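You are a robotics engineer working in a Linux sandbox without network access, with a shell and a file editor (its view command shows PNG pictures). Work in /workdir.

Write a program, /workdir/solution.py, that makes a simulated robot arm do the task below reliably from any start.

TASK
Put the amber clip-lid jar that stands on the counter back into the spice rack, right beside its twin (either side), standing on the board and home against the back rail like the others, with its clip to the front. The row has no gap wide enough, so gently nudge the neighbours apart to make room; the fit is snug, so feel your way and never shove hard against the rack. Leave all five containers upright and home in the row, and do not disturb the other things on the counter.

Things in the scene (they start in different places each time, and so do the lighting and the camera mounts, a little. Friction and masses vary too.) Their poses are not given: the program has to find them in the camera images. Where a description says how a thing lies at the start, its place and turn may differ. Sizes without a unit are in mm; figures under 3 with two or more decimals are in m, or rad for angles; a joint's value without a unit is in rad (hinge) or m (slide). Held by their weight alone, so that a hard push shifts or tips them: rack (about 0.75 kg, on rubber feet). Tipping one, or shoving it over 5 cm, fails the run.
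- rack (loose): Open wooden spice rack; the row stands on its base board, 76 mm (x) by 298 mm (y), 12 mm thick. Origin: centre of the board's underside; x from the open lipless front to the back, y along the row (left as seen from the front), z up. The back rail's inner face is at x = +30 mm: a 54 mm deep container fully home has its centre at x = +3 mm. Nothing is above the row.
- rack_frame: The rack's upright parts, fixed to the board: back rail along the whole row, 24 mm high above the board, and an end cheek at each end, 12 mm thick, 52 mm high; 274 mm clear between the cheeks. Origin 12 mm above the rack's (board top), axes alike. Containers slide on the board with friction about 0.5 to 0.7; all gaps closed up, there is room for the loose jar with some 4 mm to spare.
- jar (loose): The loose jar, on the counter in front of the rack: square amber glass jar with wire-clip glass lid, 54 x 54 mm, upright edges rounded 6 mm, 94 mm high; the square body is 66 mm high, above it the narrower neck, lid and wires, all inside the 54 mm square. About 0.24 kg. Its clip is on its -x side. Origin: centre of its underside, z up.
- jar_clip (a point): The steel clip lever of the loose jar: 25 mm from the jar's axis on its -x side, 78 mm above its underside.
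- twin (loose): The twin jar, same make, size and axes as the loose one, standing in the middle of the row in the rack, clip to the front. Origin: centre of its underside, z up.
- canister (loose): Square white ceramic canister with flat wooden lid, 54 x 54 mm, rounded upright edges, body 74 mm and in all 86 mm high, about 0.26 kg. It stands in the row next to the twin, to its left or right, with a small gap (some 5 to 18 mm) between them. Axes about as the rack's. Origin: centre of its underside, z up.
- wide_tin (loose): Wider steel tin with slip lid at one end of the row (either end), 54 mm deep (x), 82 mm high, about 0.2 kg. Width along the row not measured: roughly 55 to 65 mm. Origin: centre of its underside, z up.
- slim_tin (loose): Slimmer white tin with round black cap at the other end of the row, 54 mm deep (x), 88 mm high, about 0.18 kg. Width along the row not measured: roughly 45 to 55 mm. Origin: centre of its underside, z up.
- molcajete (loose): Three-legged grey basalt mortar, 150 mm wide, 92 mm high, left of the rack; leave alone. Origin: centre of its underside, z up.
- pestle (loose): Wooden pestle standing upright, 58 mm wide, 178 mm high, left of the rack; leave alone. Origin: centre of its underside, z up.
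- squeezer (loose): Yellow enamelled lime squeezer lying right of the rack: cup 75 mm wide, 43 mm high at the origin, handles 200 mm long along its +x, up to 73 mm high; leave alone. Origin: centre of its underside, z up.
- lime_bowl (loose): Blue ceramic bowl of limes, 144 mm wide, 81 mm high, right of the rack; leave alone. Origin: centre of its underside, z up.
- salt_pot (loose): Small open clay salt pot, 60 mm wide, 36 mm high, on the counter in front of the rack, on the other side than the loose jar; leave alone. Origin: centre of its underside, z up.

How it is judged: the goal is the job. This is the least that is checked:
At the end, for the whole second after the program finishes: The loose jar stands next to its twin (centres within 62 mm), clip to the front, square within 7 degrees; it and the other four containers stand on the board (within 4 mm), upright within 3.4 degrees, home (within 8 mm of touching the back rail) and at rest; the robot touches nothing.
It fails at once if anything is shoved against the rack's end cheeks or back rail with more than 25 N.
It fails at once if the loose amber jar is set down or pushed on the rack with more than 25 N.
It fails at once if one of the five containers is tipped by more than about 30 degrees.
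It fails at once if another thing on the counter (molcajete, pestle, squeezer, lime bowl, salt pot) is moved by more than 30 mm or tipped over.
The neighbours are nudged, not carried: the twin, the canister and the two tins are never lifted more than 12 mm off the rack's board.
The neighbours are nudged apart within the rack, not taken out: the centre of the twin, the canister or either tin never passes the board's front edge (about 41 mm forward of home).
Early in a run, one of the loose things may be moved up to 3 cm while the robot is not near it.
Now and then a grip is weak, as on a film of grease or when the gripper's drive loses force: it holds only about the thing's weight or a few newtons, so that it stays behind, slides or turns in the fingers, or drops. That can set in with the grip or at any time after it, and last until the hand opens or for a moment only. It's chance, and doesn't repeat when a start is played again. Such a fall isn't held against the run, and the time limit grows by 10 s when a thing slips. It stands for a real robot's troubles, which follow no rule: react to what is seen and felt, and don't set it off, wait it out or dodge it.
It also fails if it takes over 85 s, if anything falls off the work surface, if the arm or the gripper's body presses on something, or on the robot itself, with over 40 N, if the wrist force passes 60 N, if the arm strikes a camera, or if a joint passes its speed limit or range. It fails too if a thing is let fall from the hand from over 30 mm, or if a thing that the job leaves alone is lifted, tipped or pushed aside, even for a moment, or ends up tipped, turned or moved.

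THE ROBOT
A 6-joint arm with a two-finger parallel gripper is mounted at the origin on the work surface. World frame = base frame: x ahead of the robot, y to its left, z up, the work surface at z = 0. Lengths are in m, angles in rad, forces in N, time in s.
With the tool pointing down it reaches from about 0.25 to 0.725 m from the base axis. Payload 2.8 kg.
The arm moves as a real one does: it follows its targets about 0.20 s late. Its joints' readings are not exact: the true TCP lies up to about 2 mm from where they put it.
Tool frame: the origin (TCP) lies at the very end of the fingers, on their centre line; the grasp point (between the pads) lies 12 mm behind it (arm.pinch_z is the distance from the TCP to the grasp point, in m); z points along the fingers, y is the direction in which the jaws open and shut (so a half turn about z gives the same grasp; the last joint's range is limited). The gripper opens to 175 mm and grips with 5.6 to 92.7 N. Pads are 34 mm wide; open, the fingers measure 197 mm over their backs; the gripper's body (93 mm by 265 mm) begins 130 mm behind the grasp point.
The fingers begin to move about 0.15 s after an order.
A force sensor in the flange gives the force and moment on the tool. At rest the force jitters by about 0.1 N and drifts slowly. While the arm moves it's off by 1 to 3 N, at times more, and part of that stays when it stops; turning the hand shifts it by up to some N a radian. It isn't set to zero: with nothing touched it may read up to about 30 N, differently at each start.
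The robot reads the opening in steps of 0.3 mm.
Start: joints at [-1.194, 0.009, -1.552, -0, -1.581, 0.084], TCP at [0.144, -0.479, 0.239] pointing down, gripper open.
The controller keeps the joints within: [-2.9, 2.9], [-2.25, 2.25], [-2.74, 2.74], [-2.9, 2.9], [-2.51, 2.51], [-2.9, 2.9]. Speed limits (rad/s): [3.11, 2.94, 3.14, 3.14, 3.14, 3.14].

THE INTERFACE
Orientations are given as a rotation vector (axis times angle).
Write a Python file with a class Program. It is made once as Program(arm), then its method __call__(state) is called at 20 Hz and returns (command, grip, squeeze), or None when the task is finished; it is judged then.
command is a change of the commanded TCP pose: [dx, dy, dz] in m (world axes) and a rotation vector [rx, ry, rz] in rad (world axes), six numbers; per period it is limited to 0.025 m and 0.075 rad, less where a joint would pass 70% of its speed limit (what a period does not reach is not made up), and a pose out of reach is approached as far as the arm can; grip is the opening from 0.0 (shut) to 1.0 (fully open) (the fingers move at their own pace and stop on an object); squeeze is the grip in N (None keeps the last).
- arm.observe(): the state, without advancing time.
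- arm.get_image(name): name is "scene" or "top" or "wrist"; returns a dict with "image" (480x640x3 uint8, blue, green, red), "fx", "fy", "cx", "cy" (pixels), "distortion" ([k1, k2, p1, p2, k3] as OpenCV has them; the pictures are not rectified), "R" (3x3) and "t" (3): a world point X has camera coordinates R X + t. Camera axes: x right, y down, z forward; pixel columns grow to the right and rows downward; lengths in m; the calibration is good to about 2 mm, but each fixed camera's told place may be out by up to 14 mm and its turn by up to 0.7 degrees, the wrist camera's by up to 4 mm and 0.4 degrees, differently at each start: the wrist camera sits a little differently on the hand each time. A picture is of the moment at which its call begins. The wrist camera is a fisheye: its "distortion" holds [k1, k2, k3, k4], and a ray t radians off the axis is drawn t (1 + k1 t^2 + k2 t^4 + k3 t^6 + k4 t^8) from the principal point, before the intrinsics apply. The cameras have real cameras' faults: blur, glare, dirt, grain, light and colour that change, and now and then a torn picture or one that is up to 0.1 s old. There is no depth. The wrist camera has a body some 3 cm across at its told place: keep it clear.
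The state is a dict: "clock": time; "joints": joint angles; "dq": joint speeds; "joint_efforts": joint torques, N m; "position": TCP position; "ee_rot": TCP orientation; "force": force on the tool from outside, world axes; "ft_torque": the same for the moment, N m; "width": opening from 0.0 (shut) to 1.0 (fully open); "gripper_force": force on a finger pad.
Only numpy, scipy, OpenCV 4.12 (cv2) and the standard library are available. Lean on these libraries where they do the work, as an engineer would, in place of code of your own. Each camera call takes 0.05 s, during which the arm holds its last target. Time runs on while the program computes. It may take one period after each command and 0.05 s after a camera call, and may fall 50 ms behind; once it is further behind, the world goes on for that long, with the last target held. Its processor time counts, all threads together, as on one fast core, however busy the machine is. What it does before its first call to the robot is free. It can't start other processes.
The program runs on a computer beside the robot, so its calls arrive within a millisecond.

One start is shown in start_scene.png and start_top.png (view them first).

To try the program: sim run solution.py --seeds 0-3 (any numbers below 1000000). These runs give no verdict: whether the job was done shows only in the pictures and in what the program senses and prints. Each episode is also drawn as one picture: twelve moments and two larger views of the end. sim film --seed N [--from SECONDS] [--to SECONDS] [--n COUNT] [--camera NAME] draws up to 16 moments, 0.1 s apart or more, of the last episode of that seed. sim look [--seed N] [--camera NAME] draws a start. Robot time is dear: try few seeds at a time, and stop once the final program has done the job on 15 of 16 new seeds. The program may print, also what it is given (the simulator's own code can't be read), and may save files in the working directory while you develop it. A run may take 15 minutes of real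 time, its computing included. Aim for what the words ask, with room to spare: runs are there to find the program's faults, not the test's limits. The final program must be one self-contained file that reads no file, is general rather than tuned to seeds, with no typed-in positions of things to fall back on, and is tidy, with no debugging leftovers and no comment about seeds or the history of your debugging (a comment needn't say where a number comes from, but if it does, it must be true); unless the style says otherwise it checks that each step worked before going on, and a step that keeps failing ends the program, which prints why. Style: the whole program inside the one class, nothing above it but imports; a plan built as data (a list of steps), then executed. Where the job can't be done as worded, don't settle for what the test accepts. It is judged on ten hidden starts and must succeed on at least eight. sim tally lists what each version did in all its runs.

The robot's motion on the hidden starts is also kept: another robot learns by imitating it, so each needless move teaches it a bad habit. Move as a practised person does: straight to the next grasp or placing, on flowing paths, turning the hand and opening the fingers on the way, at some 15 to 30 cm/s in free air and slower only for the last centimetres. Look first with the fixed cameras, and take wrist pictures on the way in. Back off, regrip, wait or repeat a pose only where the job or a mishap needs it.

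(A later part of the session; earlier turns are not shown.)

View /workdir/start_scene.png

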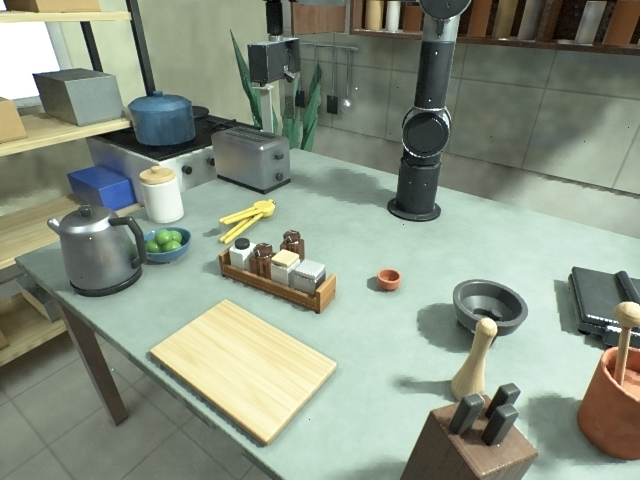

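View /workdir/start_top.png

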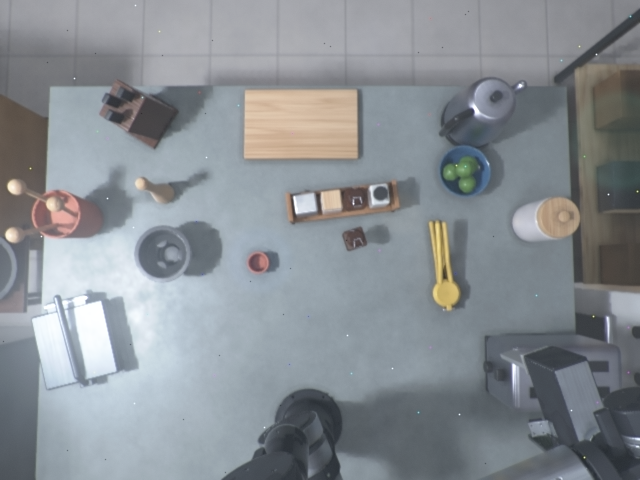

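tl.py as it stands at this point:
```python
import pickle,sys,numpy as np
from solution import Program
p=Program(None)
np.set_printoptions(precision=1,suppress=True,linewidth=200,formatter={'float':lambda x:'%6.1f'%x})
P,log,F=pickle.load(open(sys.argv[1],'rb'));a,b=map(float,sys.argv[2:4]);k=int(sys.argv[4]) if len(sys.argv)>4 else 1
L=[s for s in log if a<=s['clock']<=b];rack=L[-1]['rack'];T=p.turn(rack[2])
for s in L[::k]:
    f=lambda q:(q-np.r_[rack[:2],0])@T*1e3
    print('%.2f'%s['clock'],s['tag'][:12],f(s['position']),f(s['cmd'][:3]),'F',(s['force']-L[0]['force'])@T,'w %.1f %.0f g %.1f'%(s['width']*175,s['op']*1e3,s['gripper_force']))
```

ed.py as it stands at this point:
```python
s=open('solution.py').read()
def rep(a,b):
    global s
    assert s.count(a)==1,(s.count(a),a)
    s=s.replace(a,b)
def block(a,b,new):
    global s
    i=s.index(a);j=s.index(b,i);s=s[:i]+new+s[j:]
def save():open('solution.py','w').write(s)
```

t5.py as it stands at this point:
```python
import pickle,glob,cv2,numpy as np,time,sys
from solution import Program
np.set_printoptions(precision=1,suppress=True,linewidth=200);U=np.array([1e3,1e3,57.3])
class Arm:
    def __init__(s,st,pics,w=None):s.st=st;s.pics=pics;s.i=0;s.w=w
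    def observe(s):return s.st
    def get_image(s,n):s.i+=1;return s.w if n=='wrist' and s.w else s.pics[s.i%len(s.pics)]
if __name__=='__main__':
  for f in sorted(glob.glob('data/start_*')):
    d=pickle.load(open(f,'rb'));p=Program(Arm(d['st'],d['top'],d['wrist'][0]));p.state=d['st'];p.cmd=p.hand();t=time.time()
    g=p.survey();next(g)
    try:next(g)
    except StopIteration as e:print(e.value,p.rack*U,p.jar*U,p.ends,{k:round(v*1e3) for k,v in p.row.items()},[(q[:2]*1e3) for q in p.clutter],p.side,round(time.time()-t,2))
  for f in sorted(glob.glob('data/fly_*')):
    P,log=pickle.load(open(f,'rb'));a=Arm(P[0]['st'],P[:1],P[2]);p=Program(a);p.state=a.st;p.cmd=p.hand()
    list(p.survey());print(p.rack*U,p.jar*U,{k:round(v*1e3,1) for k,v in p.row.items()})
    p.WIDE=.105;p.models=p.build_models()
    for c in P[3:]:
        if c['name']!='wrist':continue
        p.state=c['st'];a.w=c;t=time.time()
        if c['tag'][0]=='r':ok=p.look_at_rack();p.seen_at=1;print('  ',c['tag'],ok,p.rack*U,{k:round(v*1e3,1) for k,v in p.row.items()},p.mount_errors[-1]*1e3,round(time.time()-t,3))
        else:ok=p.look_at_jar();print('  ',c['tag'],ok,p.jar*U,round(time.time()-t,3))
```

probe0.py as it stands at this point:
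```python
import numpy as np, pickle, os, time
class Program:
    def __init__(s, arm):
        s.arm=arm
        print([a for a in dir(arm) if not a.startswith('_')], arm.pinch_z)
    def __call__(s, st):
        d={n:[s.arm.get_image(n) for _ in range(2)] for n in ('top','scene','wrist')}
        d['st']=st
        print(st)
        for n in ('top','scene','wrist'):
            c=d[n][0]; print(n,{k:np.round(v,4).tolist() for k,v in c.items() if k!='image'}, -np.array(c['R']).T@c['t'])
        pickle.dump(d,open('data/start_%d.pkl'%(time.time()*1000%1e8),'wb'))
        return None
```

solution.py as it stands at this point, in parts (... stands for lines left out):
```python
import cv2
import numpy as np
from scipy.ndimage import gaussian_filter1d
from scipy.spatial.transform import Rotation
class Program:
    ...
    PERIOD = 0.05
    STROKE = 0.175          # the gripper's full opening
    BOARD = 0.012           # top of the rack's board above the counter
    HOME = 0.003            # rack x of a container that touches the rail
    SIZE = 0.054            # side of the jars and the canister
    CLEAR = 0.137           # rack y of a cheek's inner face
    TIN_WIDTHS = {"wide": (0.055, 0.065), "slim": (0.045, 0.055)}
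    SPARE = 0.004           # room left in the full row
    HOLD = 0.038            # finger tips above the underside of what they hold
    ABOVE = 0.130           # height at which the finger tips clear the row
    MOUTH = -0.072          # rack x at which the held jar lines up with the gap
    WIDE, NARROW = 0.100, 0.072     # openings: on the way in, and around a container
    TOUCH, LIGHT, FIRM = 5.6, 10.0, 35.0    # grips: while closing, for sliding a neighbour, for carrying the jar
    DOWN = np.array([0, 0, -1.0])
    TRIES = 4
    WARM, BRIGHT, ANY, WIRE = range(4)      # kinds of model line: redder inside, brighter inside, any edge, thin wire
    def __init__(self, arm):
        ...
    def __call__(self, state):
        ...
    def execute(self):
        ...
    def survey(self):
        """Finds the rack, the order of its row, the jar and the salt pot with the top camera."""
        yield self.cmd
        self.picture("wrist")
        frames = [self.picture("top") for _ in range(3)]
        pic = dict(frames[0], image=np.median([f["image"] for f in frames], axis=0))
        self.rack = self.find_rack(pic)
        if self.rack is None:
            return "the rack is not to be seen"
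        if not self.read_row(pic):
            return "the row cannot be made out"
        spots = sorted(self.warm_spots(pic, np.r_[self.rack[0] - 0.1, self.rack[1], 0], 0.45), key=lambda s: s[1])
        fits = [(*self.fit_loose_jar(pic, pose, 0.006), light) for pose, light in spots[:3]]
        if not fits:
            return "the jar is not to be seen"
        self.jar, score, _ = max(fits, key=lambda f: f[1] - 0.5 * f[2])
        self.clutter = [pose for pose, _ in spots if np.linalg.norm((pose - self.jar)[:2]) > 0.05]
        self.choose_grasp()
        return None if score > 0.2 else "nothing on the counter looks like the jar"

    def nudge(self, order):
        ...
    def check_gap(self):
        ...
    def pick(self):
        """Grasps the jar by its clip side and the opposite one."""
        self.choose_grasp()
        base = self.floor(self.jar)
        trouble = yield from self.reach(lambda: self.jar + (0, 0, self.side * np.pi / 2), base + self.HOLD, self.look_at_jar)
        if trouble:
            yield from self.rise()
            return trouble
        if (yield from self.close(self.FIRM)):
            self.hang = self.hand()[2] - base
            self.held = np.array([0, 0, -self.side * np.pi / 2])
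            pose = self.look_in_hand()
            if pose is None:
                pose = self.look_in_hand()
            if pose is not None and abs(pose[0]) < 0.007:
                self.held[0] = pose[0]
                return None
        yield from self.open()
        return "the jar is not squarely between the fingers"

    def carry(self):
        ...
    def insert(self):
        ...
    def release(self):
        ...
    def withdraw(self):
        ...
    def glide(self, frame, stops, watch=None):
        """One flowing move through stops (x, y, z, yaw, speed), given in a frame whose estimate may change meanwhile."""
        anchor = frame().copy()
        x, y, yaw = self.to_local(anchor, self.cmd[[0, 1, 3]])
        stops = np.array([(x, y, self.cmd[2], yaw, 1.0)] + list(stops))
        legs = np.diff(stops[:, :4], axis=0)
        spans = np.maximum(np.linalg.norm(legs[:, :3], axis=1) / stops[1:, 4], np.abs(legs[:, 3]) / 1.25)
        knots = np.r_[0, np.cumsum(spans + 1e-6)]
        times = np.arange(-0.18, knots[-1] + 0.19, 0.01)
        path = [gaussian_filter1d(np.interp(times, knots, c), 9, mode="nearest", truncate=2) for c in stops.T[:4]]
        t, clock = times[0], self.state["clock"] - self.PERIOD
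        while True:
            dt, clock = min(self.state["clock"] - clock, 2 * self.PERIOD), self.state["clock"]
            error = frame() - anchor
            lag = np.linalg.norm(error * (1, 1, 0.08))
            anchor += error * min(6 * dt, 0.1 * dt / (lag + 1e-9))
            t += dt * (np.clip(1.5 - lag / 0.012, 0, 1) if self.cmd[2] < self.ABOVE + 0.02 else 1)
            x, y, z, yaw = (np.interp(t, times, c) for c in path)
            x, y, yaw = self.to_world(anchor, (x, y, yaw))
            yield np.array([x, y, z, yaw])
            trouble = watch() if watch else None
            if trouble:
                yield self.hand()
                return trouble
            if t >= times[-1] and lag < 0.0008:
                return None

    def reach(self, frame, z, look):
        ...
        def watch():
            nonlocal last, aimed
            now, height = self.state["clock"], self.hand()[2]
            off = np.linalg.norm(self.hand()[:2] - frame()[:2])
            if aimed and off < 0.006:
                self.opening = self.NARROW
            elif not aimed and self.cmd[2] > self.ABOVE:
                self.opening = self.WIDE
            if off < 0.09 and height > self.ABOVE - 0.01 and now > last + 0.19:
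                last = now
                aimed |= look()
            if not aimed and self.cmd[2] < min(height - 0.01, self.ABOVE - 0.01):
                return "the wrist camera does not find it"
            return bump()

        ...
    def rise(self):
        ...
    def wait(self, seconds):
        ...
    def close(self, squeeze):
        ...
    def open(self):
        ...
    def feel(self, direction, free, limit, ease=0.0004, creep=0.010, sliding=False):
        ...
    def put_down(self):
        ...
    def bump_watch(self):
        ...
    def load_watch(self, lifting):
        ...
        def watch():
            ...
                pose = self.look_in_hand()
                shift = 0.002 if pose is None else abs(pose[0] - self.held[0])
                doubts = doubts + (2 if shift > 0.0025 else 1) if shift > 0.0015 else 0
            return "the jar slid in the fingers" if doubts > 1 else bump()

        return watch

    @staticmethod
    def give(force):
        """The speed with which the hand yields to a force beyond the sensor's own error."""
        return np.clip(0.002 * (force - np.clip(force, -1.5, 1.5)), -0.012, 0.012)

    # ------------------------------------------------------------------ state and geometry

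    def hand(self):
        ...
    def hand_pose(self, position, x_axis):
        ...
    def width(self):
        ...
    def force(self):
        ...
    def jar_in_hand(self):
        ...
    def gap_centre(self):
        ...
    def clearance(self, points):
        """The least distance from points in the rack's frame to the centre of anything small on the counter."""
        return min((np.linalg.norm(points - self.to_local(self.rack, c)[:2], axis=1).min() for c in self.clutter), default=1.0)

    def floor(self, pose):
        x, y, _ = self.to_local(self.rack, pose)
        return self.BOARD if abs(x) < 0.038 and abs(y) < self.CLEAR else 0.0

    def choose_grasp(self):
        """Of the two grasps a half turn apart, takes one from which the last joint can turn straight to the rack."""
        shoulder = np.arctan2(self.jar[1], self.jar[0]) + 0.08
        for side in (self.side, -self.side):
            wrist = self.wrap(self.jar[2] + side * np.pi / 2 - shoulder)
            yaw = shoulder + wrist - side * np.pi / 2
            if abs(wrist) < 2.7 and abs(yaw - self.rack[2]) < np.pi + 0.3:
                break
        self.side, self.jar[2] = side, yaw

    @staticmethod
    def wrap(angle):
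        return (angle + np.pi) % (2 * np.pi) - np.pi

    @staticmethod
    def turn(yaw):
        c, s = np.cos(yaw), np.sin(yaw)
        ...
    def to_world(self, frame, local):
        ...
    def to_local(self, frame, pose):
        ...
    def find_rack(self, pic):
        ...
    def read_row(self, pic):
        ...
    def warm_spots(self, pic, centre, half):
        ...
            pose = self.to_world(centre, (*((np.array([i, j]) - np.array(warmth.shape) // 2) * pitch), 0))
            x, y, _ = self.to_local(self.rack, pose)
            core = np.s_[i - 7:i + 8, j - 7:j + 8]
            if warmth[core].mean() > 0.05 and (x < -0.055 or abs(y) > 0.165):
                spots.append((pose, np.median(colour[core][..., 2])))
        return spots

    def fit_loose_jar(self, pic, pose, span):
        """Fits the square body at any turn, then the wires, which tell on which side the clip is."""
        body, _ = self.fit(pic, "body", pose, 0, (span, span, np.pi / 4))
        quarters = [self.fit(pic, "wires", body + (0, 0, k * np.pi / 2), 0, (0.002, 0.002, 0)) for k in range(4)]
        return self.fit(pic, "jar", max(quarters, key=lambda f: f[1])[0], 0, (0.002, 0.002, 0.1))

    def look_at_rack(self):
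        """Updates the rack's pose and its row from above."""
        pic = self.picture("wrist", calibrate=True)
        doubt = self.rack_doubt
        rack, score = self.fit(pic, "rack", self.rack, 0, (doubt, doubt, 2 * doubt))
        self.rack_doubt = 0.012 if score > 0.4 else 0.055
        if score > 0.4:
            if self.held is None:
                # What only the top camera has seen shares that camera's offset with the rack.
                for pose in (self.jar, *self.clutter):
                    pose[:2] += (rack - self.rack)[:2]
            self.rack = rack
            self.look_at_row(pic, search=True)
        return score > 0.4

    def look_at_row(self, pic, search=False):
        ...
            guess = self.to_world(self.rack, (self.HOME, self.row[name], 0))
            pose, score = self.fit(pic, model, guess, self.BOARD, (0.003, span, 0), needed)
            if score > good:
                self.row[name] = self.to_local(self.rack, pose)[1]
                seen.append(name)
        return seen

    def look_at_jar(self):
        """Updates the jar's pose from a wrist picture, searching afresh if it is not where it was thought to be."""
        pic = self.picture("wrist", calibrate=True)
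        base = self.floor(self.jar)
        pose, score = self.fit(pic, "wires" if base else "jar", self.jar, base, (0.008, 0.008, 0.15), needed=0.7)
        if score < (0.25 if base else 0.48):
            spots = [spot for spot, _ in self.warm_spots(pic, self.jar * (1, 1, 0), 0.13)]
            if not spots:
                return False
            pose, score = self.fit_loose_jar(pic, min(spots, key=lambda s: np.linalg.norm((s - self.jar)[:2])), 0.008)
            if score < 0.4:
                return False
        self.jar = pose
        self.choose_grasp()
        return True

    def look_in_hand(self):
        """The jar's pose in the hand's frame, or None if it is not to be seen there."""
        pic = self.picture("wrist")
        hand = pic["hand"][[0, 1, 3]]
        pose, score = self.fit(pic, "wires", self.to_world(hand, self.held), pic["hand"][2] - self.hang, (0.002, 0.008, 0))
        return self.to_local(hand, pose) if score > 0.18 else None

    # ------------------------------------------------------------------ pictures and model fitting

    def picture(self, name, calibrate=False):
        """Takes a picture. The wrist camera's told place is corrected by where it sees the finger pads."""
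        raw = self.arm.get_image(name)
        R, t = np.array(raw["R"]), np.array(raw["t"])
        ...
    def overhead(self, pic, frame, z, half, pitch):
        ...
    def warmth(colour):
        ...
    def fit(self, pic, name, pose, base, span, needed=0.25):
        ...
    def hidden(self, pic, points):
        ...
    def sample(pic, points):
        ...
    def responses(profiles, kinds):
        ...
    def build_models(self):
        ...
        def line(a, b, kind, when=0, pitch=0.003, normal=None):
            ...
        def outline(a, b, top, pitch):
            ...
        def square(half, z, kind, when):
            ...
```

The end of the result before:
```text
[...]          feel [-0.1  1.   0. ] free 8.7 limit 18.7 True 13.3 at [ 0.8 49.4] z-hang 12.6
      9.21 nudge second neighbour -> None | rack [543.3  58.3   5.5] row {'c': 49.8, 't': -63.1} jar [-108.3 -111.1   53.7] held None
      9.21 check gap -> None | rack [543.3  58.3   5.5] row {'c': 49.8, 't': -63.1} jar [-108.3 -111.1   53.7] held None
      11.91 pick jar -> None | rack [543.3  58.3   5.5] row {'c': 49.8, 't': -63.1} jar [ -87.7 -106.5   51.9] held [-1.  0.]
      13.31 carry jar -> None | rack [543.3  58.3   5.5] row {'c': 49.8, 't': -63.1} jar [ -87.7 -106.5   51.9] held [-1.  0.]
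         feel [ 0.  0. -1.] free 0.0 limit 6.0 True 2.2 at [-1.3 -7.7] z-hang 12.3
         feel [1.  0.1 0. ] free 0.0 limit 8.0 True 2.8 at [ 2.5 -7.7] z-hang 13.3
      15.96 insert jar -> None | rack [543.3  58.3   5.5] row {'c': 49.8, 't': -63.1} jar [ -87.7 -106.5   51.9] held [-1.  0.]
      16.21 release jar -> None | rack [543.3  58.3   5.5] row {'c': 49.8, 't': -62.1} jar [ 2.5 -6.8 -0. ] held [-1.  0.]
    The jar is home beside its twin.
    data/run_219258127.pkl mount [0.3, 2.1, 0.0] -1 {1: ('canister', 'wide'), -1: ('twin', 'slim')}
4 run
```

```bash
cd /workdir; python3 tl.py data/run_219392388.pkl 7.6 9.9 3; python3 t6.py 'jar|body' data/run_219285462.pkl data/run_219299555.pkl  data/run_219258127.pkl
```

View /workdir/pics/T.png

```text
7.62 nudge second [   2.5   35.2   50.2] [   2.5   36.5   50.2] F [   0.0    0.0    0.0] w 71.9 0 g 0.0
7.78 nudge second [   2.3   35.6   50.4] [   2.5   37.5   50.2] F [  -0.6   -0.1   -0.3] w 54.1 0 g 5.5
7.97 nudge second [   2.1   36.2   50.4] [   2.5   41.9   50.2] F [  -1.0   -0.7    0.2] w 54.1 0 g 10.0
8.12 nudge second [   2.1   39.3   50.4] [   2.4   43.8   50.2] F [  -2.1   -0.8    0.0] w 54.1 0 g 10.0
8.28 nudge second [   2.1   42.4   50.3] [   2.1   45.3   50.2] F [  -2.4   -0.5    0.1] w 54.1 0 g 10.0
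8.43 nudge second [   2.1   44.2   50.4] [   2.0   46.7   50.2] F [  -1.9   -0.9   -0.5] w 54.1 0 g 10.0
8.57 nudge second [   2.0   45.7   50.5] [   1.9   48.2   50.2] F [  -1.7   -0.6    0.3] w 54.1 0 g 10.0
8.72 nudge second [   2.0   47.3   50.5] [   1.8   49.7   50.2] F [  -1.4   -0.8   -0.1] w 54.1 0 g 10.0
8.88 nudge second [   2.0   48.8   50.5] [   1.8   51.2   50.2] F [  -1.4   -0.8    0.7] w 54.1 0 g 10.0
9.03 nudge second [   2.0   50.2   50.5] [   1.8   52.7   50.2] F [  -1.5   -0.8    0.3] w 54.1 0 g 10.0
9.18 nudge second [   1.9   51.7   50.5] [   1.8   54.2   50.2] F [  -1.0   -0.5    0.4] w 54.1 0 g 10.0
9.32 nudge second [   1.9   53.2   50.5] [   1.8   55.7   50.2] F [  -0.4   -0.5    0.8] w 54.1 0 g 10.0
9.47 nudge second [   1.9   54.6   50.5] [   1.8   57.2   50.2] F [  -1.1   -1.6    0.5] w 54.1 0 g 10.2
9.62 nudge second [   1.8   55.9   50.5] [   1.8   54.6   50.2] F [  -0.7   -0.7    0.8] w 54.1 72 g 10.1
9.78 nudge second [   1.9   56.0   50.5] [   1.8   54.6   50.2] F [   0.1   -0.0    0.4] w 59.5 72 g 0.0
5462 9.45 pick jar jar [554.6 114.9  -8.5] 0.00 v 0.41
5462 9.45 pick jar body [572.2 108.8  -6.4] 0.76 v 0.41
5462 9.45 pick jar jar [572.2 108.8 262.4] 0.49 v 0.41
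5462 9.65 pick jar jar [571.4 108.9 -97.6] 0.37 v 0.33
5462 9.65 pick jar body [571.6 108.5  -6.4] 0.67 v 0.33
5462 9.65 pick jar jar [570.6 108.2  -6.4] 0.57 v 0.33
5462 9.85 pick jar jar [570.6 108.2  -6.4] 0.63 v 0.93
5462 10.05 pick jar jar [570.6 108.2  -6.4] 0.66 v 1.10
5462 10.25 pick jar jar [570.2 108.3  -5.4] 0.67 v 1.13
5462 10.45 pick jar jar [570.2 108.3  -5.4] 0.66 v 1.13
5462 10.65 pick jar jar [569.8 108.3  -6.4] 0.68 v 1.13
5462 10.85 pick jar jar [569.8 108.3  -6.4] 0.63 v 1.13
5462 11.05 pick jar jar [569.8 108.3  -6.4] 0.61 v 1.13
5462 11.25 pick jar jar [569.5 108.8  -5.4] 0.65 v 1.13
5462 11.45 pick jar jar [569.5 108.8  -5.4] 0.66 v 1.13
5462 11.65 pick jar jar [569.4 108.4  -5.4] 0.70 v 1.13
5462 11.85 pick jar jar [569.4 108.4  -5.4] 0.66 v 1.13
5462 12.05 pick jar jar [569.4 108.4  -5.4] 0.66 v 1.15
5462 12.25 pick jar jar [569.4 108.   -5.4] 0.64 v 1.19
5462 12.45 pick jar jar [569.7 107.6  -6.3] 0.61 v 1.00
9555 11.01 pick jar jar [ 457.8  112.  -123.6] 0.00 v 1.33
9555 11.01 pick jar body [477.  112.1 -41. ] 0.74 v 1.33
9555 11.01 pick jar jar [477.  112.7 230.2] 0.69 v 1.33
9555 11.21 pick jar jar [ 476.5  112.1 -129.9] 0.60 v 1.16
9555 11.41 pick jar jar [ 476.5  112.1 -129.9] 0.60 v 1.18
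9555 11.61 pick jar jar [ 476.5  112.1 -129.9] 0.62 v 1.21
9555 11.81 pick jar jar [ 476.2  112.3 -132. ] 0.63 v 1.23
9555 12.01 pick jar jar [ 476.2  112.3 -132. ] 0.60 v 1.24
9555 12.21 pick jar jar [ 475.9  111.5 -130.9] 0.53 v 1.07
8127 10.41 pick jar jar [451.5 -74.   49.3] 0.17 v 1.58
8127 10.41 pick jar body [466.6 -54.4 -31.5] 0.63 v 1.58
8127 10.41 pick jar jar [465.8 -56.3  58.5] 0.60 v 1.58
8127 10.61 pick jar jar [466.4 -56.1  57.5] 0.61 v 1.13
8127 10.81 pick jar jar [466.9 -55.4  57.5] 0.55 v 0.56
8127 11.01 pick jar jar [466.4 -56.2  57.5] 0.56 v 0.34
```

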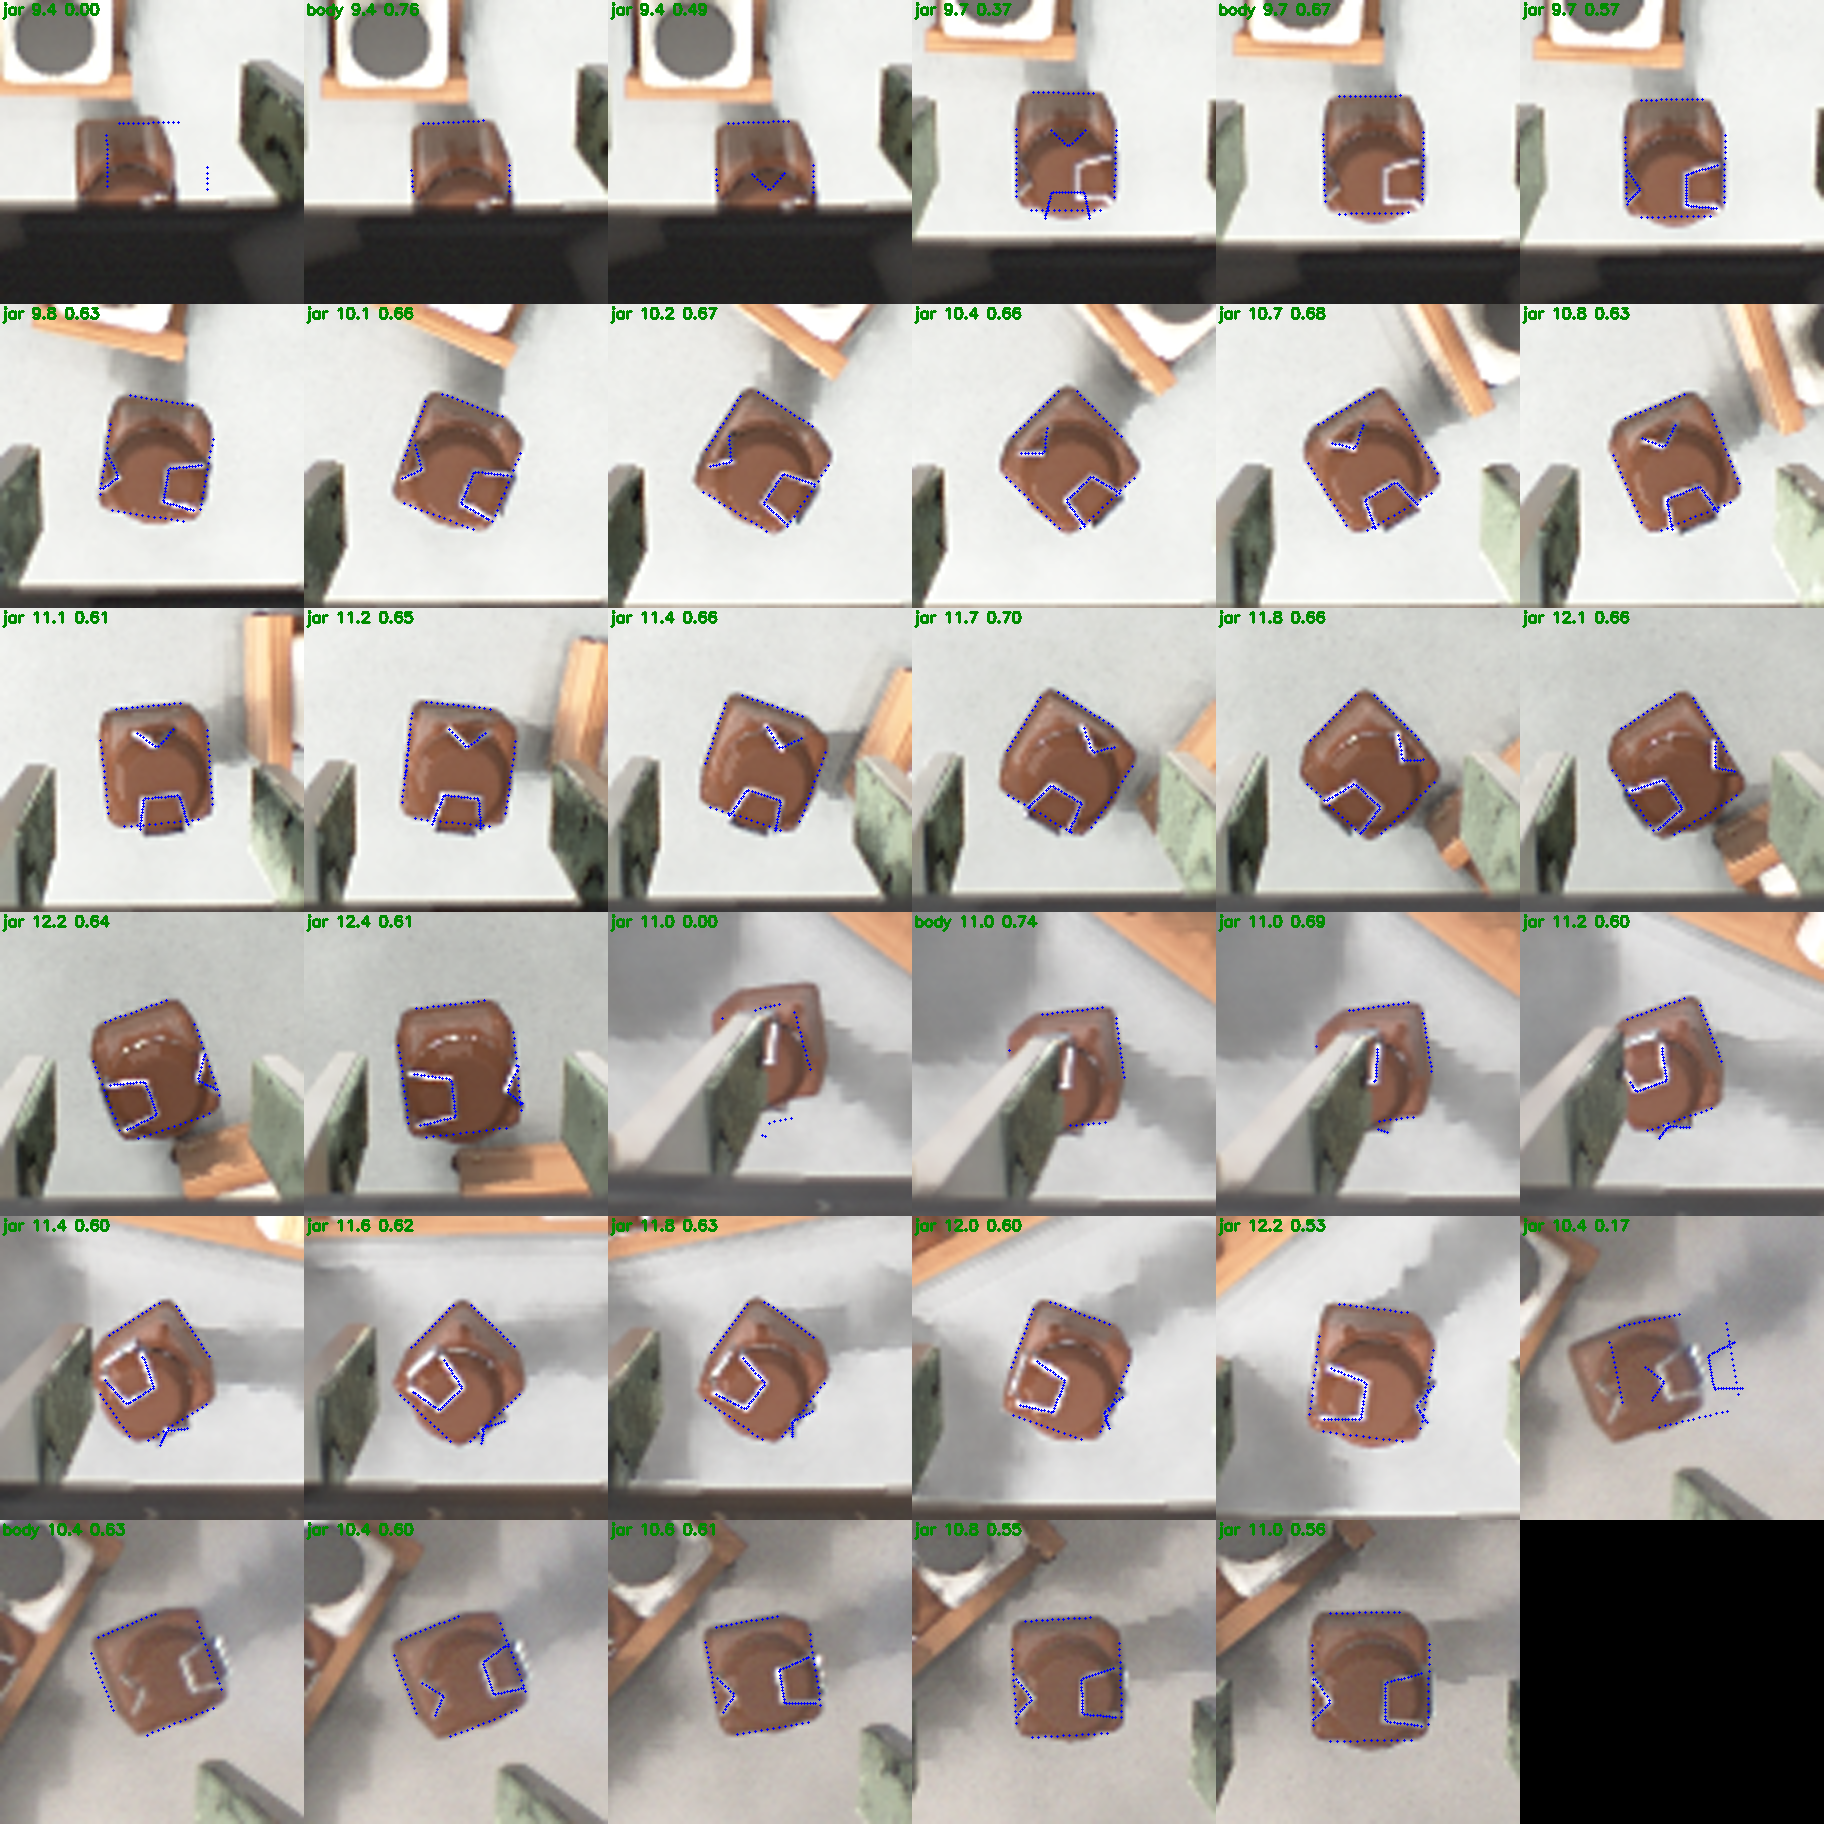

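```bash
cd /workdir; python3 - <<'E'
from ed import *
block("    def fit_loose_jar","    def look_at_rack",'''    def find_clip(self, pic, body):
        """Of the four quarter turns of a fitted square body, takes the one that matches the wires. Returns (pose, score)."""
        quarters = [self.fit(pic, "wires", body + (0, 0, k * np.pi / 2), 0, (0.002, 0.002, 0), 0.8) for k in range(4)]
        if min(score for _, score in quarters) == 0:
            return body, 0.0
        return self.fit(pic, "jar", max(quarters, key=lambda f: f[1])[0], 0, (0.002, 0.002, 0.1))

''')
rep("        fits = [(*self.fit_loose_jar(pic, pose, 0.006), light) for pose, light in spots[:3]]\n",
"""        fits = [(*self.find_clip(pic, self.fit(pic, "body", pose, 0, self.ANY_TURN)[0]), light) for pose, light in spots[:3]]
""")
rep("    TRIES = 4\n","    ANY_TURN = (0.008, 0.008, np.pi / 4)    # search span for a square of unknown turn\n    TRIES = 4\n")
block("    def look_at_jar","    def look_in_hand",'''    def look_at_jar(self):
        """Updates the jar's pose from a wrist picture, searching afresh if it is not where it was thought to be."""
        pic = self.picture("wrist", calibrate=True)
        if self.floor(self.jar):
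            pose, score = self.fit(pic, "wires", self.jar, self.BOARD, (0.012, 0.012, 0.2), 0.7)
            if score > 0.25:
                self.jar = pose
                return True
        body, score = self.fit(pic, "body", self.jar, 0, (0.005, 0.005, 0.15), 0.5)
        if score < 0.55:
            spots = [spot for spot, _ in self.warm_spots(pic, self.jar * (1, 1, 0), 0.13)]
            nearest = min(spots, key=lambda s: np.linalg.norm((s - self.jar)[:2]), default=self.jar)
            body, score = self.fit(pic, "body", np.r_[nearest[:2], self.jar[2]], 0, self.ANY_TURN, 0.45)
            if score < 0.45:
                return False
        pose, score = self.find_clip(pic, body)
        if score < 0.42:
            self.jar[:2] = body[:2]
            return False
        self.jar = pose
        self.choose_grasp()
        return True

''')
block("    def choose_grasp","    @staticmethod\n    def wrap",'''    def choose_grasp(self):
        """Of the two grasps a half turn apart, takes the one within the last joint's range that needs the least turning."""
        shoulder = np.arctan2(self.jar[1], self.jar[0]) + 0.08
        options = []
        for side in (1, -1):
            wrist = self.wrap(self.jar[2] + side * np.pi / 2 - shoulder)
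            grasp, place = shoulder + wrist, self.rack[2] + side * np.pi / 2
            # Before the nudging, the hand first turns to the row, which it meets as it will when placing the jar.
            before = abs(place - self.cmd[3]) + abs(grasp - place) if self.mount_errors == [] else abs(grasp - self.cmd[3])
            options.append((abs(wrist) > 2.7, before + abs(place - grasp), side, grasp - side * np.pi / 2))
        self.side, self.jar[2] = min(options)[2:]

''')
rep("def choose_grasp(self):","def choose_grasp(self, via_row=False):")
rep("if self.mount_errors == [] else","if via_row else")
rep("""        self.choose_grasp()
        return None if score""","""        self.choose_grasp(via_row=True)
        return None if score""")
rep("now > last + 0.19:","now > last + (0.29 if aimed else 0.19):")
rep("""            yield np.array([x, y, z, yaw])
""","""            target = np.array([x, y, z, yaw])
            yield target
            behind = np.abs((target - self.cmd) * (1, 1, 1, 0.3)).max() > 0.003
""")
rep("t, clock = times[0], self.state[\"clock\"] - self.PERIOD","t, clock, behind = times[0], self.state[\"clock\"] - self.PERIOD, False")
rep("""            t += dt * (np.clip(1.5 - lag / 0.012, 0, 1) if self.cmd[2] < self.ABOVE + 0.02 else 1)
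""","""            # Near things, the path waits for a large correction of the aim to be made.
            pace = np.clip(1.5 - lag / 0.012, 0, 1) if self.cmd[2] < self.ABOVE + 0.02 else 1
            t += pace * (0.7 * self.PERIOD if behind else dt)
""")
rep("if t >= times[-1] and lag < 0.0008:","if t >= times[-1] and lag < 0.0008 and not behind:")
save()
E
cat > probe2.py <<'E'
import numpy as np, pickle, time
class Program:
    def __init__(s, arm): s.arm=arm
    def __call__(s, st):
        d={'st':st,'wrist':[s.arm.get_image('wrist')],'top':[s.arm.get_image('top') for _ in range(3)]}
        f='data/start_%d.pkl'%(time.time()*1e6%1e11);pickle.dump(d,open(f,'wb'));print(f)
E
sim run probe2.py --seeds 100-131 | grep -E 'seed|data' | paste - - | awk '{print $2,$NF}' > starts.txt
cat > t9.py <<'E'
import pickle,cv2,numpy as np,time
from t5 import Arm
from solution import Program
np.set_printoptions(precision=1,suppress=True,linewidth=200);U=np.array([1e3,1e3,57.3]);A=[]
for l in open('starts.txt'):
    seed,f=l.split()
    d=pickle.load(open(f,'rb'));p=Program(Arm(d['st'],d['top'],d['wrist'][0]));p.state=d['st'];p.cmd=p.hand()
    F=[];fit=p.fit
    def g(*a,**k):
        r=fit(*a,**k);F.append((a[1],r[1]));return r
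    p.fit=g;gen=p.survey();next(gen)
    try:next(gen)
    except StopIteration as e:r=e.value
    print(seed,r,p.rack*U,p.to_local(p.rack,p.jar)*U,'pot',[p.to_local(p.rack,c)[:2]*1e3 for c in p.clutter if np.linalg.norm(p.to_local(p.rack,c)[:2])<.27],' '.join('%s%.0f'%(n[0],s*100) for n,s in F if n!='body'),p.side)
    c=d['top'][0];K=np.array([[c['fx'],0,c['cx']],[0,c['fy'],c['cy']],[0,0,1]])
    pr=lambda X:cv2.projectPoints((np.array(X)@np.array(c['R']).T+c['t'])[None],np.zeros(3),np.zeros(3),K,np.array(c['distortion']))[0].ravel()
    o=(pr([p.rack[0]-.08,(p.rack[1]+p.jar[1]*.6)/1.6,0])-[95,55]).astype(int);k=2.5
    im=cv2.resize(c['image'][o[1]:o[1]+110,o[0]:o[0]+190],None,fx=k,fy=k,interpolation=cv2.INTER_CUBIC)
    q=lambda X:tuple(int(v) for v in (pr(X)-o+.5)*k)
    cv2.line(im,q([*p.to_world(p.jar,(-.035,0,0))[:2],.09]),q([*p.to_world(p.jar,(-.06,0,0))[:2],.09]),(255,0,0),2)
    for e,(n,t) in p.ends.items():
        cv2.putText(im,n[0],q([*p.to_world(p.rack,(-.075,p.row[n]+.008,0))[:2],.09]),0,.6,(255,0,0),2);cv2.putText(im,t[0],q([*p.to_world(p.rack,(-.075,e*.1+.008,0))[:2],.09]),0,.6,(0,120,0),2)
    cv2.putText(im,seed,(2,14),0,.5,(0,0,255),2);A.append(im)
cv2.imwrite('pics/T.png',np.vstack([np.hstack(A[i:i+4]) for i in range(0,32,4)]))
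E
python3 t9.py
```

View /workdir/pics/T.png

```text
100: None [613.3 -68.8 -10.7] [-200.7  108.8 -117.7] pot [array([-153.3,  -99.1])] r59 c47 w10 w9 w6 w34 j51 w8 w3 w8 w5 j38 w21 w19 w22 w13 j28 1
101: None [632.6  79.7   2. ] [-163.7  -56.6 -131.1] pot [array([-131.9,  115.8])] r65 c41 w8 w10 w9 w54 j62 w4 w8 w5 w6 j36 w1 w1 w2 w4 j22 1
102: None [638.5 -43.3  -4.7] [-109.6 -217.   -96.2] pot [] r56 c47 w4 w6 w6 w39 j51 w2 w2 w2 w8 j24 w4 w3 w7 w5 j36 1
103: None [537.8 -35.4   8.5] [-146.4  351.3 -131.1] pot [array([-153.9,  -89.2])] r62 c49 w3 w9 w6 w44 j56 w7 w4 w5 w6 j34 w20 w9 w18 w2 j27 1
104: None [574.  129.2  -8.3] [ -38.6 -243.3 -111.4] pot [array([ 47.2, 231.2]), array([-114. ,   47.1])] r69 c47 w7 w7 w6 w45 j54 w2 w1 w2 w6 j21 w4 w3 w6 w7 j31 1
105: None [536.6  20.4  -0.5] [-107.3  198.6  -89.5] pot [array([ -83.1, -228.7])] r68 c35 w3 w7 w5 w46 j50 w4 w7 w9 w4 j37 1
106: None [ 620.4 -144.4   -1.2] [-182.5  215.4   35.8] pot [array([-223.7,   31.3])] r61 c56 w42 w3 w10 w11 j48 w9 w5 w6 w6 j37 w20 w6 w22 w6 j30 -1
107: None [596.3 -34.8   5.3] [-166.9  -22.6  181.2] pot [array([-170. ,  127.2])] r66 c36 w9 w7 w46 w6 j57 w9 w4 w6 w4 j34 w19 w6 w19 w5 j29 -1
108: None [596.7 -40.1  -3.7] [-152.8   49.3  -79.9] pot [array([-148.2,  -93.8])] r55 c47 w5 w7 w7 w40 j51 w5 w3 w2 w3 j19 w5 w5 w3 w3 j37 1
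109: None [619.  -26.4  -3.7] [-137.7   48.8   87.3] pot [array([-170.1, -173.4])] r59 c42 w6 w35 w5 w6 j45 w11 w4 w8 w4 j37 w1 w0 w1 w4 j21 -1
110: None [602.   6.   0.] [-218.7  158.  -125.7] pot [array([-175., -138.])] r63 c49 w6 w3 w9 w40 j49 w6 w2 w7 w6 j36 w2 w1 w0 w1 j20 1
111: None [ 627.7 -135.6    3. ] [-126.4  -75.9   55.1] pot [] r66 c44 w7 w14 w5 w5 j38 w7 w5 w4 w4 j35 w21 w20 w24 w13 j30 -1
112: None [487.2 157.1 -10.4] [  44.4 -253.1   85.6] pot [array([-109.7,   10.3])] r66 c47 w10 w44 w5 w8 j59 w7 w10 w9 w8 j33 -1
113: None [642.6 -48.3   2. ] [-187.6  -38.8  -98.5] pot [] r62 c45 w3 w4 w6 w31 j47 w8 w7 w7 w4 j35 w15 w14 w23 w9 j29 1
114: None [ 631.3 -167.7    4.6] [-127.4  187.   -37.9] pot [array([-222.5,   14.8])] r58 c49 w52 w6 w9 w6 j58 w10 w3 w9 w5 j35 w18 w19 w20 w15 j28 -1
115: None [620.8 121.9   7.6] [-129.9 -262.2   95.3] pot [array([-131.5,  111.3]), array([ 58. , 261.6])] r60 c47 w6 w41 w6 w8 j51 w10 w7 w5 w3 j34 w2 w4 w6 w4 j16 -1
116: None [610.8   8.6  10.3] [-148.8   54.   152.4] pot [array([-218.4,  -88.3])] r56 c40 w6 w6 w37 w7 j48 w4 w3 w5 w6 j37 w17 w3 w13 w2 j24 -1
117: None [640.8  23.8  -4. ] [-155.6 -155.7  -56.8] pot [array([-198.4,  115.6])] r62 c40 w7 w8 w2 w40 j54 w5 w2 w2 w2 j23 w9 w10 w5 w8 j36 -1
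118: None [623.4  -3.6  -7. ] [-127.    34.   -32.1] pot [array([-160. , -158.5])] r63 c36 w4 w4 w7 w4 j38 w40 w8 w7 w4 j53 w3 w6 w3 w3 j16 -1
119: None [620.6  96.1  -8.3] [-106.2 -119.1   12.7] pot [array([-206.9,   39.6])] r63 c35 w42 w5 w5 w6 j57 w2 w3 w1 w2 j17 w3 w2 w5 w4 j34 -1
120: None [ 602.9 -196.5    3.7] [-88.3 263.1 -42.7] pot [array([-168.6,   11. ]), array([-135.7, -222.7])] r59 c46 w43 w11 w10 w8 j54 w6 w4 w6 w4 j37 w23 w15 w17 w12 j32 -1
121: None [594.   10.6   1.4] [-107.4 -233.2  193.4] pot [array([-165.3,  148.2])] r61 c47 w6 w7 w5 w7 j37 w7 w8 w38 w11 j52 w11 w7 w3 w3 j27 -1
122: None [627.    9.   -7.4] [-99.7 -90.   -3.8] pot [] r56 c50 w45 w5 w5 w10 j58 w4 w2 w1 w4 j18 w9 w4 w5 w6 j35 -1
123: None [627.5 -64.3  -6.5] [-199.7  203.2  180.8] pot [array([-129.1,  -41.8])] r53 c47 w3 w4 w3 w4 j21 w11 w4 w3 w7 j17 w6 w3 w7 w7 j34 -1
124: None [633.  -53.4   5.3] [-105.9  214.3   28.4] pot [array([-225. , -108.7])] r65 c59 w35 w5 w8 w4 j45 w8 w5 w8 w4 j36 w21 w9 w22 w3 j30 -1
125: None [514.4 -72.1  -7.2] [-125.   -90.5   10.6] pot [array([-71.6, 199.6])] r63 c49 w6 w5 w3 w4 j38 w30 w2 w4 w3 j36 w20 w7 w18 w7 j28 -1
126: None [565.9   0.1  11.1] [-177.6 -168.4 -114. ] pot [array([-108.2,  201.6])] r68 c35 w7 w6 w5 w41 j57 w1 w3 w1 w7 j21 w5 w2 w5 w3 j32 1
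127: None [ 591.5 -137.8    9. ] [-119.3  -32.5  -77.7] pot [] r57 c49 w9 w6 w8 w44 j50 w2 w3 w4 w2 j34 w19 w8 w17 w2 j29 -1
128: None [518.4 110.5  -1.8] [ -51.8 -270.6 -139.9] pot [array([-173.3,  132.6])] r63 c43 w6 w5 w37 w8 j55 w1 w7 w10 w7 j32 1
129: None [630.1  50.6   9.7] [-225.4 -254.5  -67.1] pot [] r55 c36 w4 w6 w4 w4 j36 w3 w3 w4 w22 j48 w1 w4 w1 w2 j15 -1
130: None [ 491.1 -124.7   -1.8] [-85.2 333.6 198.7] pot [array([-110.8,  -39.5])] r71 c44 w9 w7 w51 w8 j59 w8 w3 w9 w4 j36 w26 w17 w25 w13 j31 -1
131: None [582.1  90.5  -7.9] [-113.5 -260.4   76.6] pot [array([-209.6,   40.6])] r68 c49 w5 w42 w7 w9 j55 w7 w7 w5 w8 j32 w2 w0 w1 w1 j18 -1
```

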